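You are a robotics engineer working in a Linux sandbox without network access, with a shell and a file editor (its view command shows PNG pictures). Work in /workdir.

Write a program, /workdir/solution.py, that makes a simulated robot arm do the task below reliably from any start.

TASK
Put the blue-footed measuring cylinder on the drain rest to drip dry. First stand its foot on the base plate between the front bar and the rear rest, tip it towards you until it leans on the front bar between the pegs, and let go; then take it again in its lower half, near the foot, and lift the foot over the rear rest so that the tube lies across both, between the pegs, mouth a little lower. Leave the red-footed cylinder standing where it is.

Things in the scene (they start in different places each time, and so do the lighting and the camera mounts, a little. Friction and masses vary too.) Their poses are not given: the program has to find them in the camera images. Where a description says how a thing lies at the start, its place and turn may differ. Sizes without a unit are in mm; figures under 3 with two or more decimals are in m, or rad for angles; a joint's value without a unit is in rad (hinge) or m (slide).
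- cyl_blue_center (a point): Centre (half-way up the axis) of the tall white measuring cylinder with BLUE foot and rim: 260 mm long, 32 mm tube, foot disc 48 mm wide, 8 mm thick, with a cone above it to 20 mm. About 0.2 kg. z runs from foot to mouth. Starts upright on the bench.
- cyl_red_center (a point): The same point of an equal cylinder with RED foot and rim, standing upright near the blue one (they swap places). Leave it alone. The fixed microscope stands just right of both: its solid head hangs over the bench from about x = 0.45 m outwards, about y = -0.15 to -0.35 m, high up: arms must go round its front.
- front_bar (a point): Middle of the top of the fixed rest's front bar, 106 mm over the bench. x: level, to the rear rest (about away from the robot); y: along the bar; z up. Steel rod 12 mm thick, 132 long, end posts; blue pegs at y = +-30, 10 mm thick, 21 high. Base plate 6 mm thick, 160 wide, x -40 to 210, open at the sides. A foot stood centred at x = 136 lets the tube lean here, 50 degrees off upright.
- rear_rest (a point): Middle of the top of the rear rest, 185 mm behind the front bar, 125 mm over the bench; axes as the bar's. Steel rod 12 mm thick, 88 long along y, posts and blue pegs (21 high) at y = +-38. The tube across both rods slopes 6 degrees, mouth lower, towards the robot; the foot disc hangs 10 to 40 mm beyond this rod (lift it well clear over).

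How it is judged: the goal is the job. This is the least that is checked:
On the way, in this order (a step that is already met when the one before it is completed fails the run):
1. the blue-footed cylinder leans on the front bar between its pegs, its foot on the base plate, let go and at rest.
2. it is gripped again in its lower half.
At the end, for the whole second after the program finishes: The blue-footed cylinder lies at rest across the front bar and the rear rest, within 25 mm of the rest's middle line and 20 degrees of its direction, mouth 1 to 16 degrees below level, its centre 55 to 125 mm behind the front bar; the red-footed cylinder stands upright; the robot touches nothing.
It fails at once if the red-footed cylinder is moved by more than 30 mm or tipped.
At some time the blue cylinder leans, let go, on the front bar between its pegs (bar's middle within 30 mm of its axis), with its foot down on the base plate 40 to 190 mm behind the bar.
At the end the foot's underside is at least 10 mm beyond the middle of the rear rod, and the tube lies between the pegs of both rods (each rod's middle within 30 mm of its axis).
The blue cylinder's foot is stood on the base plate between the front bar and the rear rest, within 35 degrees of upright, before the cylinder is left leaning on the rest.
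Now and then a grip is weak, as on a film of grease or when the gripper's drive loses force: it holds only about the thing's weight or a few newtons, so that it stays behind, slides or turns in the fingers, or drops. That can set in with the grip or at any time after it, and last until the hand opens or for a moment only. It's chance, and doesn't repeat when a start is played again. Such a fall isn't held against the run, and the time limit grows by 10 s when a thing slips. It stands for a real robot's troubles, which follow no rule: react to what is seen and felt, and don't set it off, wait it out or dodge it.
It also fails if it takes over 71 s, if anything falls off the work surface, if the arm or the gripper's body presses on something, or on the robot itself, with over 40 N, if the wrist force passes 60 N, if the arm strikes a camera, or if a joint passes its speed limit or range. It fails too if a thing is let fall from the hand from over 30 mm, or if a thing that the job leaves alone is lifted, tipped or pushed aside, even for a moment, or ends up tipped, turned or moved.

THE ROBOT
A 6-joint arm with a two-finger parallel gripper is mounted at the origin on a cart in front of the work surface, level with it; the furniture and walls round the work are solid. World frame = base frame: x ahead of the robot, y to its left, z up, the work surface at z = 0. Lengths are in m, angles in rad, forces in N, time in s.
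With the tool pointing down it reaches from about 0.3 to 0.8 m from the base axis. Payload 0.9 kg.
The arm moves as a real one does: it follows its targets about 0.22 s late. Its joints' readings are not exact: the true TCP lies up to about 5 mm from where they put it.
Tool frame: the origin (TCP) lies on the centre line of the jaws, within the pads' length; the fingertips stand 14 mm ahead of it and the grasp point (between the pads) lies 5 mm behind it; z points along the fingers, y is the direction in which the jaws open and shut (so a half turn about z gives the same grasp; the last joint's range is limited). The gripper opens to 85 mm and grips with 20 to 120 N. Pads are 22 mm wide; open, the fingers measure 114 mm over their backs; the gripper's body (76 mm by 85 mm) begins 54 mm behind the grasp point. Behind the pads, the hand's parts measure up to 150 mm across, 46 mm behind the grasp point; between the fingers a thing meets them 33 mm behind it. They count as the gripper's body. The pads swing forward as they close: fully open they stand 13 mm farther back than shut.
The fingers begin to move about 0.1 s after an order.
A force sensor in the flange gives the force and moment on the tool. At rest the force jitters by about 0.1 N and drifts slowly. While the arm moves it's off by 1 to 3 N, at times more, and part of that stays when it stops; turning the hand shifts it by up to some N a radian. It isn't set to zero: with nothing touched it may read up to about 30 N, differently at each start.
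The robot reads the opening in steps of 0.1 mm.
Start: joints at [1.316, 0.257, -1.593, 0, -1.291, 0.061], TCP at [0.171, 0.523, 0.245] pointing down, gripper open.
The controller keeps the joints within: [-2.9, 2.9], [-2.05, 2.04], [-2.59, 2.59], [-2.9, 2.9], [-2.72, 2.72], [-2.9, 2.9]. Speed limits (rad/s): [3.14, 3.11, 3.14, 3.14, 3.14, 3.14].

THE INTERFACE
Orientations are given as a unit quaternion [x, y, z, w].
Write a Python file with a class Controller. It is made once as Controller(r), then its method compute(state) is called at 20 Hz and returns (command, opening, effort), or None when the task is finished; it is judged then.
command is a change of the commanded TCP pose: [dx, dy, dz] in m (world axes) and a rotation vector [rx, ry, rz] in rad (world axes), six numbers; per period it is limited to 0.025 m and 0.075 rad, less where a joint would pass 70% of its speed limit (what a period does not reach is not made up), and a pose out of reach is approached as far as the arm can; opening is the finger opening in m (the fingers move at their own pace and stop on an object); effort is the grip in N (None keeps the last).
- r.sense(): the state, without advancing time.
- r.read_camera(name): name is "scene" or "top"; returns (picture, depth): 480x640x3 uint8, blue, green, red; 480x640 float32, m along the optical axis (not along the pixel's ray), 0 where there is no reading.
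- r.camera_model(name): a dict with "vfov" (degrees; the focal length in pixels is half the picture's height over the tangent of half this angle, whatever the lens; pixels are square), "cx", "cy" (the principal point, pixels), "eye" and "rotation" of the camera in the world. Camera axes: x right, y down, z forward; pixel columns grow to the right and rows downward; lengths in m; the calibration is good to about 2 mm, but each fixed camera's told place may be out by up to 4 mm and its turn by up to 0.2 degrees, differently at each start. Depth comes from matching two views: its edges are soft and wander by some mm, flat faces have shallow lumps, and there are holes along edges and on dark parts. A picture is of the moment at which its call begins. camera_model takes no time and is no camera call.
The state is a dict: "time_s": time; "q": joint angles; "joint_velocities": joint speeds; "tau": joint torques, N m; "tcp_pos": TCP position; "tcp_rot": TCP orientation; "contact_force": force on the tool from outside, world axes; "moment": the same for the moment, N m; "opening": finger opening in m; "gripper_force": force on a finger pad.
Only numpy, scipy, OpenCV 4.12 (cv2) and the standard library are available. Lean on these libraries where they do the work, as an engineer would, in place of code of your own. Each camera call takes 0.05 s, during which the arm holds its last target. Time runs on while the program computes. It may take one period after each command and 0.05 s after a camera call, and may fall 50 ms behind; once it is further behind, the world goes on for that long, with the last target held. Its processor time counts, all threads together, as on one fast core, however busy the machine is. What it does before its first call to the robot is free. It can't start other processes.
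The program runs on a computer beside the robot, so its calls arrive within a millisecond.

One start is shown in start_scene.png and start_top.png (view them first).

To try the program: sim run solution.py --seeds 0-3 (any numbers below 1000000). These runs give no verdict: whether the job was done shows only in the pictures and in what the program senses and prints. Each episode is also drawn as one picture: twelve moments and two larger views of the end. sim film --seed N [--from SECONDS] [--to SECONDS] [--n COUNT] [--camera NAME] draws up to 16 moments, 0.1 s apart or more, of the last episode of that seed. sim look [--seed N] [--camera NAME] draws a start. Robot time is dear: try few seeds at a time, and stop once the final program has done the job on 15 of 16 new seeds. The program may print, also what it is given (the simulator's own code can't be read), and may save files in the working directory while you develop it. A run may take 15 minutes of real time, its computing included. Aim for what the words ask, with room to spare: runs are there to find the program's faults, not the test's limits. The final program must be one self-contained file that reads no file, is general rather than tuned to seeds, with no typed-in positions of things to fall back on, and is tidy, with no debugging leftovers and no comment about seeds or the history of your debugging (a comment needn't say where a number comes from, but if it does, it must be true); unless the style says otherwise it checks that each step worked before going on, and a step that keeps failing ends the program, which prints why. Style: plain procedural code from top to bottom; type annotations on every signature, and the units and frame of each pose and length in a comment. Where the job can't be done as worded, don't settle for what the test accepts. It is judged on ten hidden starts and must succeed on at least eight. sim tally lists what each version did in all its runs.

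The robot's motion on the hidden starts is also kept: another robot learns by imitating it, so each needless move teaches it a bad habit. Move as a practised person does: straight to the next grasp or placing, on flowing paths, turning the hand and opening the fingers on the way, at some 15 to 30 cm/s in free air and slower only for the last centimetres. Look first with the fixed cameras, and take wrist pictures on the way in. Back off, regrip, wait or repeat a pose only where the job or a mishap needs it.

View /workdir/start_scene.png

View /workdir/start_top.png

```bash
cd /workdir; ls -la; sim --help; sim run --help; sim film --help; sim look --help; nproc; python3 -V
```

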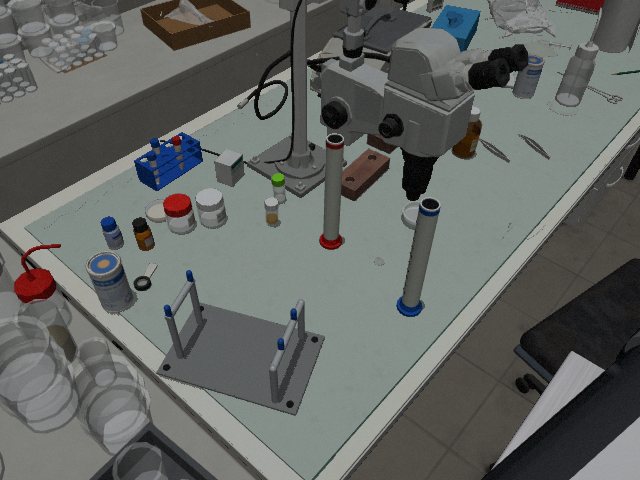

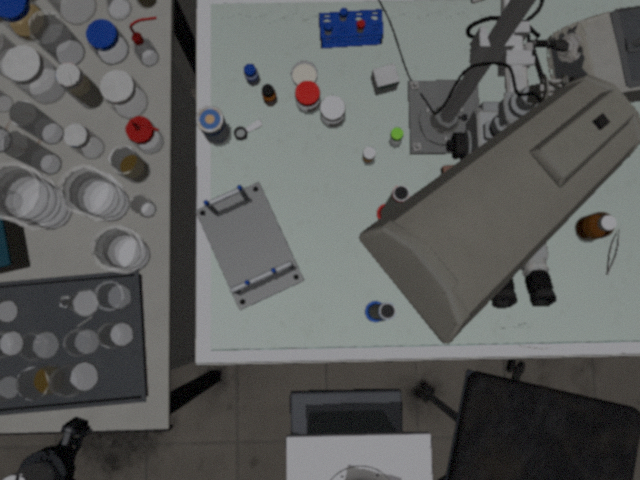

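```text
total 1000
drwxr-xr-x  3 agent agent   4096 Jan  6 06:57 .
drwxr-xr-x 23 root  root    4096 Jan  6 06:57 ..
drwxr-xr-x  2 agent agent   4096 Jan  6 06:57 pics
-rw-r--r--  1 agent agent 512331 Jan  1  1970 start_scene.png
-rw-r--r--  1 agent agent 495238 Jan  1  1970 start_top.png
usage: sim [-h] {run,look,film,tally} ...

positional arguments:
  {run,look,film,tally}

options:
  -h, --help            show this help message and exit
usage: sim run [-h] [--seeds SEEDS] [--film] program

positional arguments:
  program

options:
  -h, --help     show this help message and exit
  --seeds SEEDS
  --film
usage: sim film [-h] [--seed SEED] [--from START] [--to STOP] [--n N]
                [--camera CAMERA]

options:
  -h, --help       show this help message and exit
  --seed SEED
  --from START
  --to STOP
  --n N
  --camera CAMERA
usage: sim look [-h] [--seed SEED] [--camera CAMERA]

options:
  -h, --help       show this help message and exit
  --seed SEED
  --camera CAMERA
4
Python 3.13.15
```

```bash
cd /workdir; mkdir -p d; cat > grab.py <<'E'
import numpy as np, pickle, os, time
class Controller:
    def __init__(s,r):
        s.r=r
        d={'state':r.sense()}
        for n in ('scene','top'):
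            d[n]=[r.read_camera(n) for _ in range(3)]; d[n+'_m']=r.camera_model(n)
        k=len(os.listdir('/workdir/d'))
        pickle.dump(d,open(f'/workdir/d/g{k}.pkl','wb'))
        print(k,d['state'],d['scene_m'],d['top_m'])
    def compute(s,st): return None
E
sim run grab.py --seeds 0-7; ls d pics
```

```text
seed 0: ran (1.6 s)
  peaks (forces smoothed over 0.04 s; joint_speed as a share of its limit): {'wrist_N': 0.02, 'joint_speed': 0.0}
  printed:
    1 {'time_s': 0.0, 'q': array([ 1.31559848e+00,  2.57655237e-01, -1.59396776e+00,  6.93587467e-05,
           -1.29110152e+00,  6.05961304e-02]), 'joint_velocities': array([ 0.00055547, -0.00046648, -0.00135295, -0.00047757, -0.0012107 ,
           -0.00035705]), 'tau': array([ 4.87009408e-03, -2.62789383e+01,  1.29044626e+01, -5.78181853e-01,
            8.08026450e-03,  3.12922002e-03]), 'tcp_pos': array([0.17071685, 0.52253662, 0.24473738]), 'tcp_rot': array([ 8.09502655e-01,  5.87115943e-01, -4.58319756e-04,  3.33660767e-04]), 'contact_force': array([  6.49082875,  12.5380642 , -21.00525597]), 'moment': array([ 0.30968855, -0.39060095, -0.13642386]), 'gripper_force': 0.0, 'opening': 0.085359} {'vfov': 45.619462640491015, 'cx': 315.5218774511625, 'cy': 241.54070725152366, 'eye': array([0.11681244, 0.5659436 , 0.83931824]), 'rotation': array([-0.31139435,  0.87457371, -0.3466809 ,  0.13404004])} {'vfov': 40.673352230160866, 'cx': 323.0846015373339, 'cy': 236.15372251707527, 'eye': array([0.43846518, 0.10114187, 1.46140639]), 'rotation': array([ 0.70761751, -0.70466013,  0.03756809, -0.0363344 ])}
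seed 1: ran (1.6 s)
  peaks (forces smoothed over 0.04 s; joint_speed as a share of its limit): {'wrist_N': 0.02, 'joint_speed': 0.0}
  printed:
    0 {'time_s': 0.0, 'q': array([ 1.31560033e+00,  2.57656928e-01, -1.59397033e+00,  6.75223757e-05,
           -1.29110100e+00,  6.06010102e-02]), 'joint_velocities': array([-3.68472018e-04,  1.84838875e-04, -1.15588374e-03,  2.28944374e-05,
            1.36034833e-03,  8.08757052e-04]), 'tau': array([ 6.55426575e-03, -2.62891224e+01,  1.29083065e+01, -5.77028483e-01,
            1.66624285e-02,  7.25497999e-03]), 'tcp_pos': array([0.17071615, 0.52253588, 0.24473539]), 'tcp_rot': array([ 8.09503396e-01,  5.87114920e-01, -4.59203682e-04,  3.35532261e-04]), 'contact_force': array([  1.88444542, -11.90820441,  -5.41528332]), 'moment': array([-0.12475777,  0.0484317 , -0.13533969]), 'gripper_force': 0.0, 'opening': 0.085359} {'vfov': 45.619462640491015, 'cx': 315.5218774511625, 'cy': 241.54070725152366, 'eye': array([0.13211831, 0.58374425, 0.84390281]), 'rotation': array([-0.33893191,  0.86419846, -0.34543327,  0.13770273])} {'vfov': 40.673352230160866, 'cx': 323.0846015373339, 'cy': 236.15372251707527, 'eye': array([0.44071496, 0.0896963 , 1.45851062]), 'rotation': array([-0.69976564,  0.71324813, -0.03073643,  0.02569876])}
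seed 2: ran (1.6 s)
  peaks (forces smoothed over 0.04 s; joint_speed as a share of its limit): {'wrist_N': 0.02, 'joint_speed': 0.0}
  printed:
    2 {'time_s': 0.0, 'q': array([ 1.31560281e+00,  2.57656991e-01, -1.59396914e+00,  6.91867071e-05,
           -1.29110300e+00,  6.06024903e-02]), 'joint_velocities': array([-0.00053509, -0.00064936,  0.00083471,  0.00056057,  0.00071295,
           -0.00133949]), 'tau': array([ 4.89799414e-03, -2.62959684e+01,  1.29041591e+01, -5.78336678e-01,
            8.78497529e-03, -5.57174536e-03]), 'tcp_pos': array([0.17071437, 0.52253632, 0.24473581]), 'tcp_rot': array([ 8.09503236e-01,  5.87115139e-01, -4.60052230e-04,  3.35196063e-04]), 'contact_force': array([ -0.484742  ,  -4.57451681, -18.01424759]), 'moment': array([ 0.1488485 ,  0.25012377, -0.06609748]), 'gripper_force': 0.0, 'opening': 0.085359} {'vfov': 45.619462640491015, 'cx': 315.5218774511625, 'cy': 241.54070725152366, 'eye': array([0.11278838, 0.56403218, 0.84989334]), 'rotation': array([-0.33347806,  0.86703161, -0.34575125,  0.13230512])} {'vfov': 40.673352230160866, 'cx': 323.0846015373339, 'cy': 236.15372251707527, 'eye': array([0.4252336 , 0.0831282 , 1.48514509]), 'rotation': array([-0.69580159,  0.71648031, -0.03409103,  0.0367956 ])}
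seed 3: ran (1.6 s)
  peaks (forces smoothed over 0.04 s; joint_speed as a share of its limit): {'wrist_N': 0.02, 'joint_speed': 0.0}
  printed:
    3 {'time_s': 0.0, 'q': array([ 1.31560102e+00,  2.57656659e-01, -1.59397099e+00,  6.89770501e-05,
           -1.29109851e+00,  6.06000381e-02]), 'joint_velocities': array([-0.00075512,  0.00061688,  0.00013128,  0.00082654, -0.00036059,
           -0.00102573]), 'tau': array([-1.60222314e-03, -2.63074702e+01,  1.29024094e+01, -5.69623543e-01,
            1.24498556e-02, -1.09109117e-03]), 'tcp_pos': array([0.1707155 , 0.52253653, 0.24473518]), 'tcp_rot': array([ 8.09503025e-01,  5.87115431e-01, -4.58838190e-04,  3.34326833e-04]), 'contact_force': array([ 5.90444642, -0.04157907,  0.51655937]), 'moment': array([-0.00448168, -0.07618481, -0.03689639]), 'gripper_force': 0.0, 'opening': 0.085359} {'vfov': 45.619462640491015, 'cx': 315.5218774511625, 'cy': 241.54070725152366, 'eye': array([0.12169059, 0.57525662, 0.85401257]), 'rotation': array([-0.34659482,  0.86231879, -0.34566361,  0.12959554])} {'vfov': 40.673352230160866, 'cx': 323.0846015373339, 'cy': 236.15372251707527, 'eye': array([0.44071663, 0.08257757, 1.48048392]), 'rotation': array([-0.70190612,  0.71092468, -0.0293939 ,  0.03240192])}
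seed 4: ran (1.6 s)
  peaks (forces smoothed over 0.04 s; joint_speed as a share of its limit): {'wrist_N': 0.02, 'joint_speed': 0.0}
  printed:
    4 {'time_s': 0.0, 'q': array([ 1.31560076e+00,  2.57657005e-01, -1.59396967e+00,  7.04563387e-05,
           -1.29110061e+00,  6.05999123e-02]), 'joint_velocities': array([-2.58681412e-04,  2.65698821e-04, -3.94974553e-04, -5.17891552e-04,
           -7.13315868e-04, -3.92284299e-05]), 'tau': array([ 3.54356248e-03, -2.63019942e+01,  1.29023746e+01, -5.75256819e-01,
            1.83938738e-03, -4.22729305e-03]), 'tcp_pos': array([0.17071521, 0.52253651, 0.24473552]), 'tcp_rot': array([ 8.09503184e-01,  5.87115212e-01, -4.59723377e-04,  3.34134261e-04]), 'contact_force': array([-14.67460774,  -1.2111277 ,  -4.44817588]), 'moment': array([ 0.01260835,  0.46038359, -0.15122855]), 'gripper_force': 0.0, 'opening': 0.085359} {'vfov': 45.619462640491015, 'cx': 315.5218774511625, 'cy': 241.54070725152366, 'eye': array([0.12839245, 0.58667248, 0.86376827]), 'rotation': array([-0.33194218,  0.86847896, -0.34490187,  0.12884636])} {'vfov': 40.673352230160866, 'cx': 323.0846015373339, 'cy': 236.15372251707527, 'eye': array([0.44249489, 0.0881934 , 1.45598249]), 'rotation': array([-0.69498653,  0.71703553, -0.04024859,  0.03512582])}
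seed 5: ran (1.6 s)
  peaks (forces smoothed over 0.04 s; joint_speed as a share of its limit): {'wrist_N': 0.02, 'joint_speed': 0.0}
  printed:
    6 {'time_s': 0.0, 'q': array([ 1.31560116e+00,  2.57655049e-01, -1.59397014e+00,  6.61636490e-05,
           -1.29110026e+00,  6.05975942e-02]), 'joint_velocities': array([ 0.0002504 ,  0.0013594 , -0.00066632, -0.00111401,  0.00031515,
           -0.00037806]), 'tau': array([ 4.31177123e-03, -2.63162284e+01,  1.28945957e+01, -5.71677219e-01,
           -2.45074205e-04,  3.63839781e-03]), 'tcp_pos': array([0.17071618, 0.52253628, 0.24473657]), 'tcp_rot': array([ 8.09502039e-01,  5.87116792e-01, -4.57708185e-04,  3.35146959e-04]), 'contact_force': array([  2.89519707, -14.756759  ,  -2.87596865]), 'moment': array([-0.88513963, -0.29393965,  0.60703201]), 'gripper_force': 0.0, 'opening': 0.085359} {'vfov': 45.619462640491015, 'cx': 315.5218774511625, 'cy': 241.54070725152366, 'eye': array([0.1227608 , 0.59233912, 0.8414173 ]), 'rotation': array([-0.33345538,  0.85967761, -0.358955  ,  0.14461404])} {'vfov': 40.673352230160866, 'cx': 323.0846015373339, 'cy': 236.15372251707527, 'eye': array([0.41628569, 0.0887403 , 1.48540306]), 'rotation': array([-0.69948506,  0.71244964, -0.04058552,  0.0385872 ])}
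seed 6: ran (1.6 s)
  peaks (forces smoothed over 0.04 s; joint_speed as a share of its limit): {'wrist_N': 0.02, 'joint_speed': 0.0}
  printed:
    5 {'time_s': 0.0, 'q': array([ 1.31559832e+00,  2.57654746e-01, -1.59397021e+00,  6.81855825e-05,
           -1.29110362e+00,  6.06021718e-02]), 'joint_velocities': array([-8.34946785e-04,  1.10125764e-03,  8.34925613e-05, -6.23387390e-04,
           -5.24681731e-04,  6.04501111e-05]), 'tau': array([ 1.12855019e-03, -2.63028140e+01,  1.29036452e+01, -5.67978726e-01,
            1.62177054e-02,  3.49547808e-03]), 'tcp_pos': array([0.17071685, 0.52253494, 0.24473661]), 'tcp_rot': array([ 8.09504381e-01,  5.87113561e-01, -4.59529613e-04,  3.35387345e-04]), 'contact_force': array([-6.57073684, 16.66513452,  1.86031534]), 'moment': array([0.44097397, 0.15048651, 0.14096901]), 'gripper_force': 0.0, 'opening': 0.085359} {'vfov': 45.619462640491015, 'cx': 315.5218774511625, 'cy': 241.54070725152366, 'eye': array([0.13406797, 0.59213192, 0.86495175]), 'rotation': array([-0.31819692,  0.87129127, -0.34797485,  0.13607256])} {'vfov': 40.673352230160866, 'cx': 323.0846015373339, 'cy': 236.15372251707527, 'eye': array([0.42495012, 0.0695174 , 1.48487057]), 'rotation': array([ 0.71429492, -0.69813951,  0.03288744, -0.03608902])}
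seed 7: ran (1.6 s)
  peaks (forces smoothed over 0.04 s; joint_speed as a share of its limit): {'wrist_N': 0.02, 'joint_speed': 0.0}
  printed:
    7 {'time_s': 0.0, 'q': array([ 1.31559899e+00,  2.57657068e-01, -1.59397060e+00,  6.54551718e-05,
           -1.29110060e+00,  6.05981916e-02]), 'joint_velocities': array([-6.45446288e-04, -2.18279152e-07,  5.56569058e-05,  1.98828619e-04,
            1.01124361e-03, -1.12936863e-03]), 'tau': array([ 3.34189940e-03, -2.62940577e+01,  1.28973503e+01, -5.60572100e-01,
            2.83405107e-03, -1.07779881e-02]), 'tcp_pos': array([0.17071742, 0.52253553, 0.24473528]), 'tcp_rot': array([ 8.09502792e-01,  5.87115752e-01, -4.58579265e-04,  3.36303244e-04]), 'contact_force': array([  3.49849679, -11.7079004 ,   1.30388929]), 'moment': array([-0.2426898 , -0.07654028,  0.00812531]), 'gripper_force': 0.0, 'opening': 0.085359} {'vfov': 45.619462640491015, 'cx': 315.5218774511625, 'cy': 241.54070725152366, 'eye': array([0.10341726, 0.57096072, 0.83753004]), 'rotation': array([-0.33264169,  0.85844158, -0.36211823,  0.14593815])} {'vfov': 40.673352230160866, 'cx': 323.0846015373339, 'cy': 236.15372251707527, 'eye': array([0.44253775, 0.09967892, 1.45471397]), 'rotation': array([-0.7008995 ,  0.71186773, -0.03948197,  0.02062513])}
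8 run
d:
g0.pkl
g1.pkl
g2.pkl
g3.pkl
g4.pkl
g5.pkl
g6.pkl
g7.pkl

pics:
```

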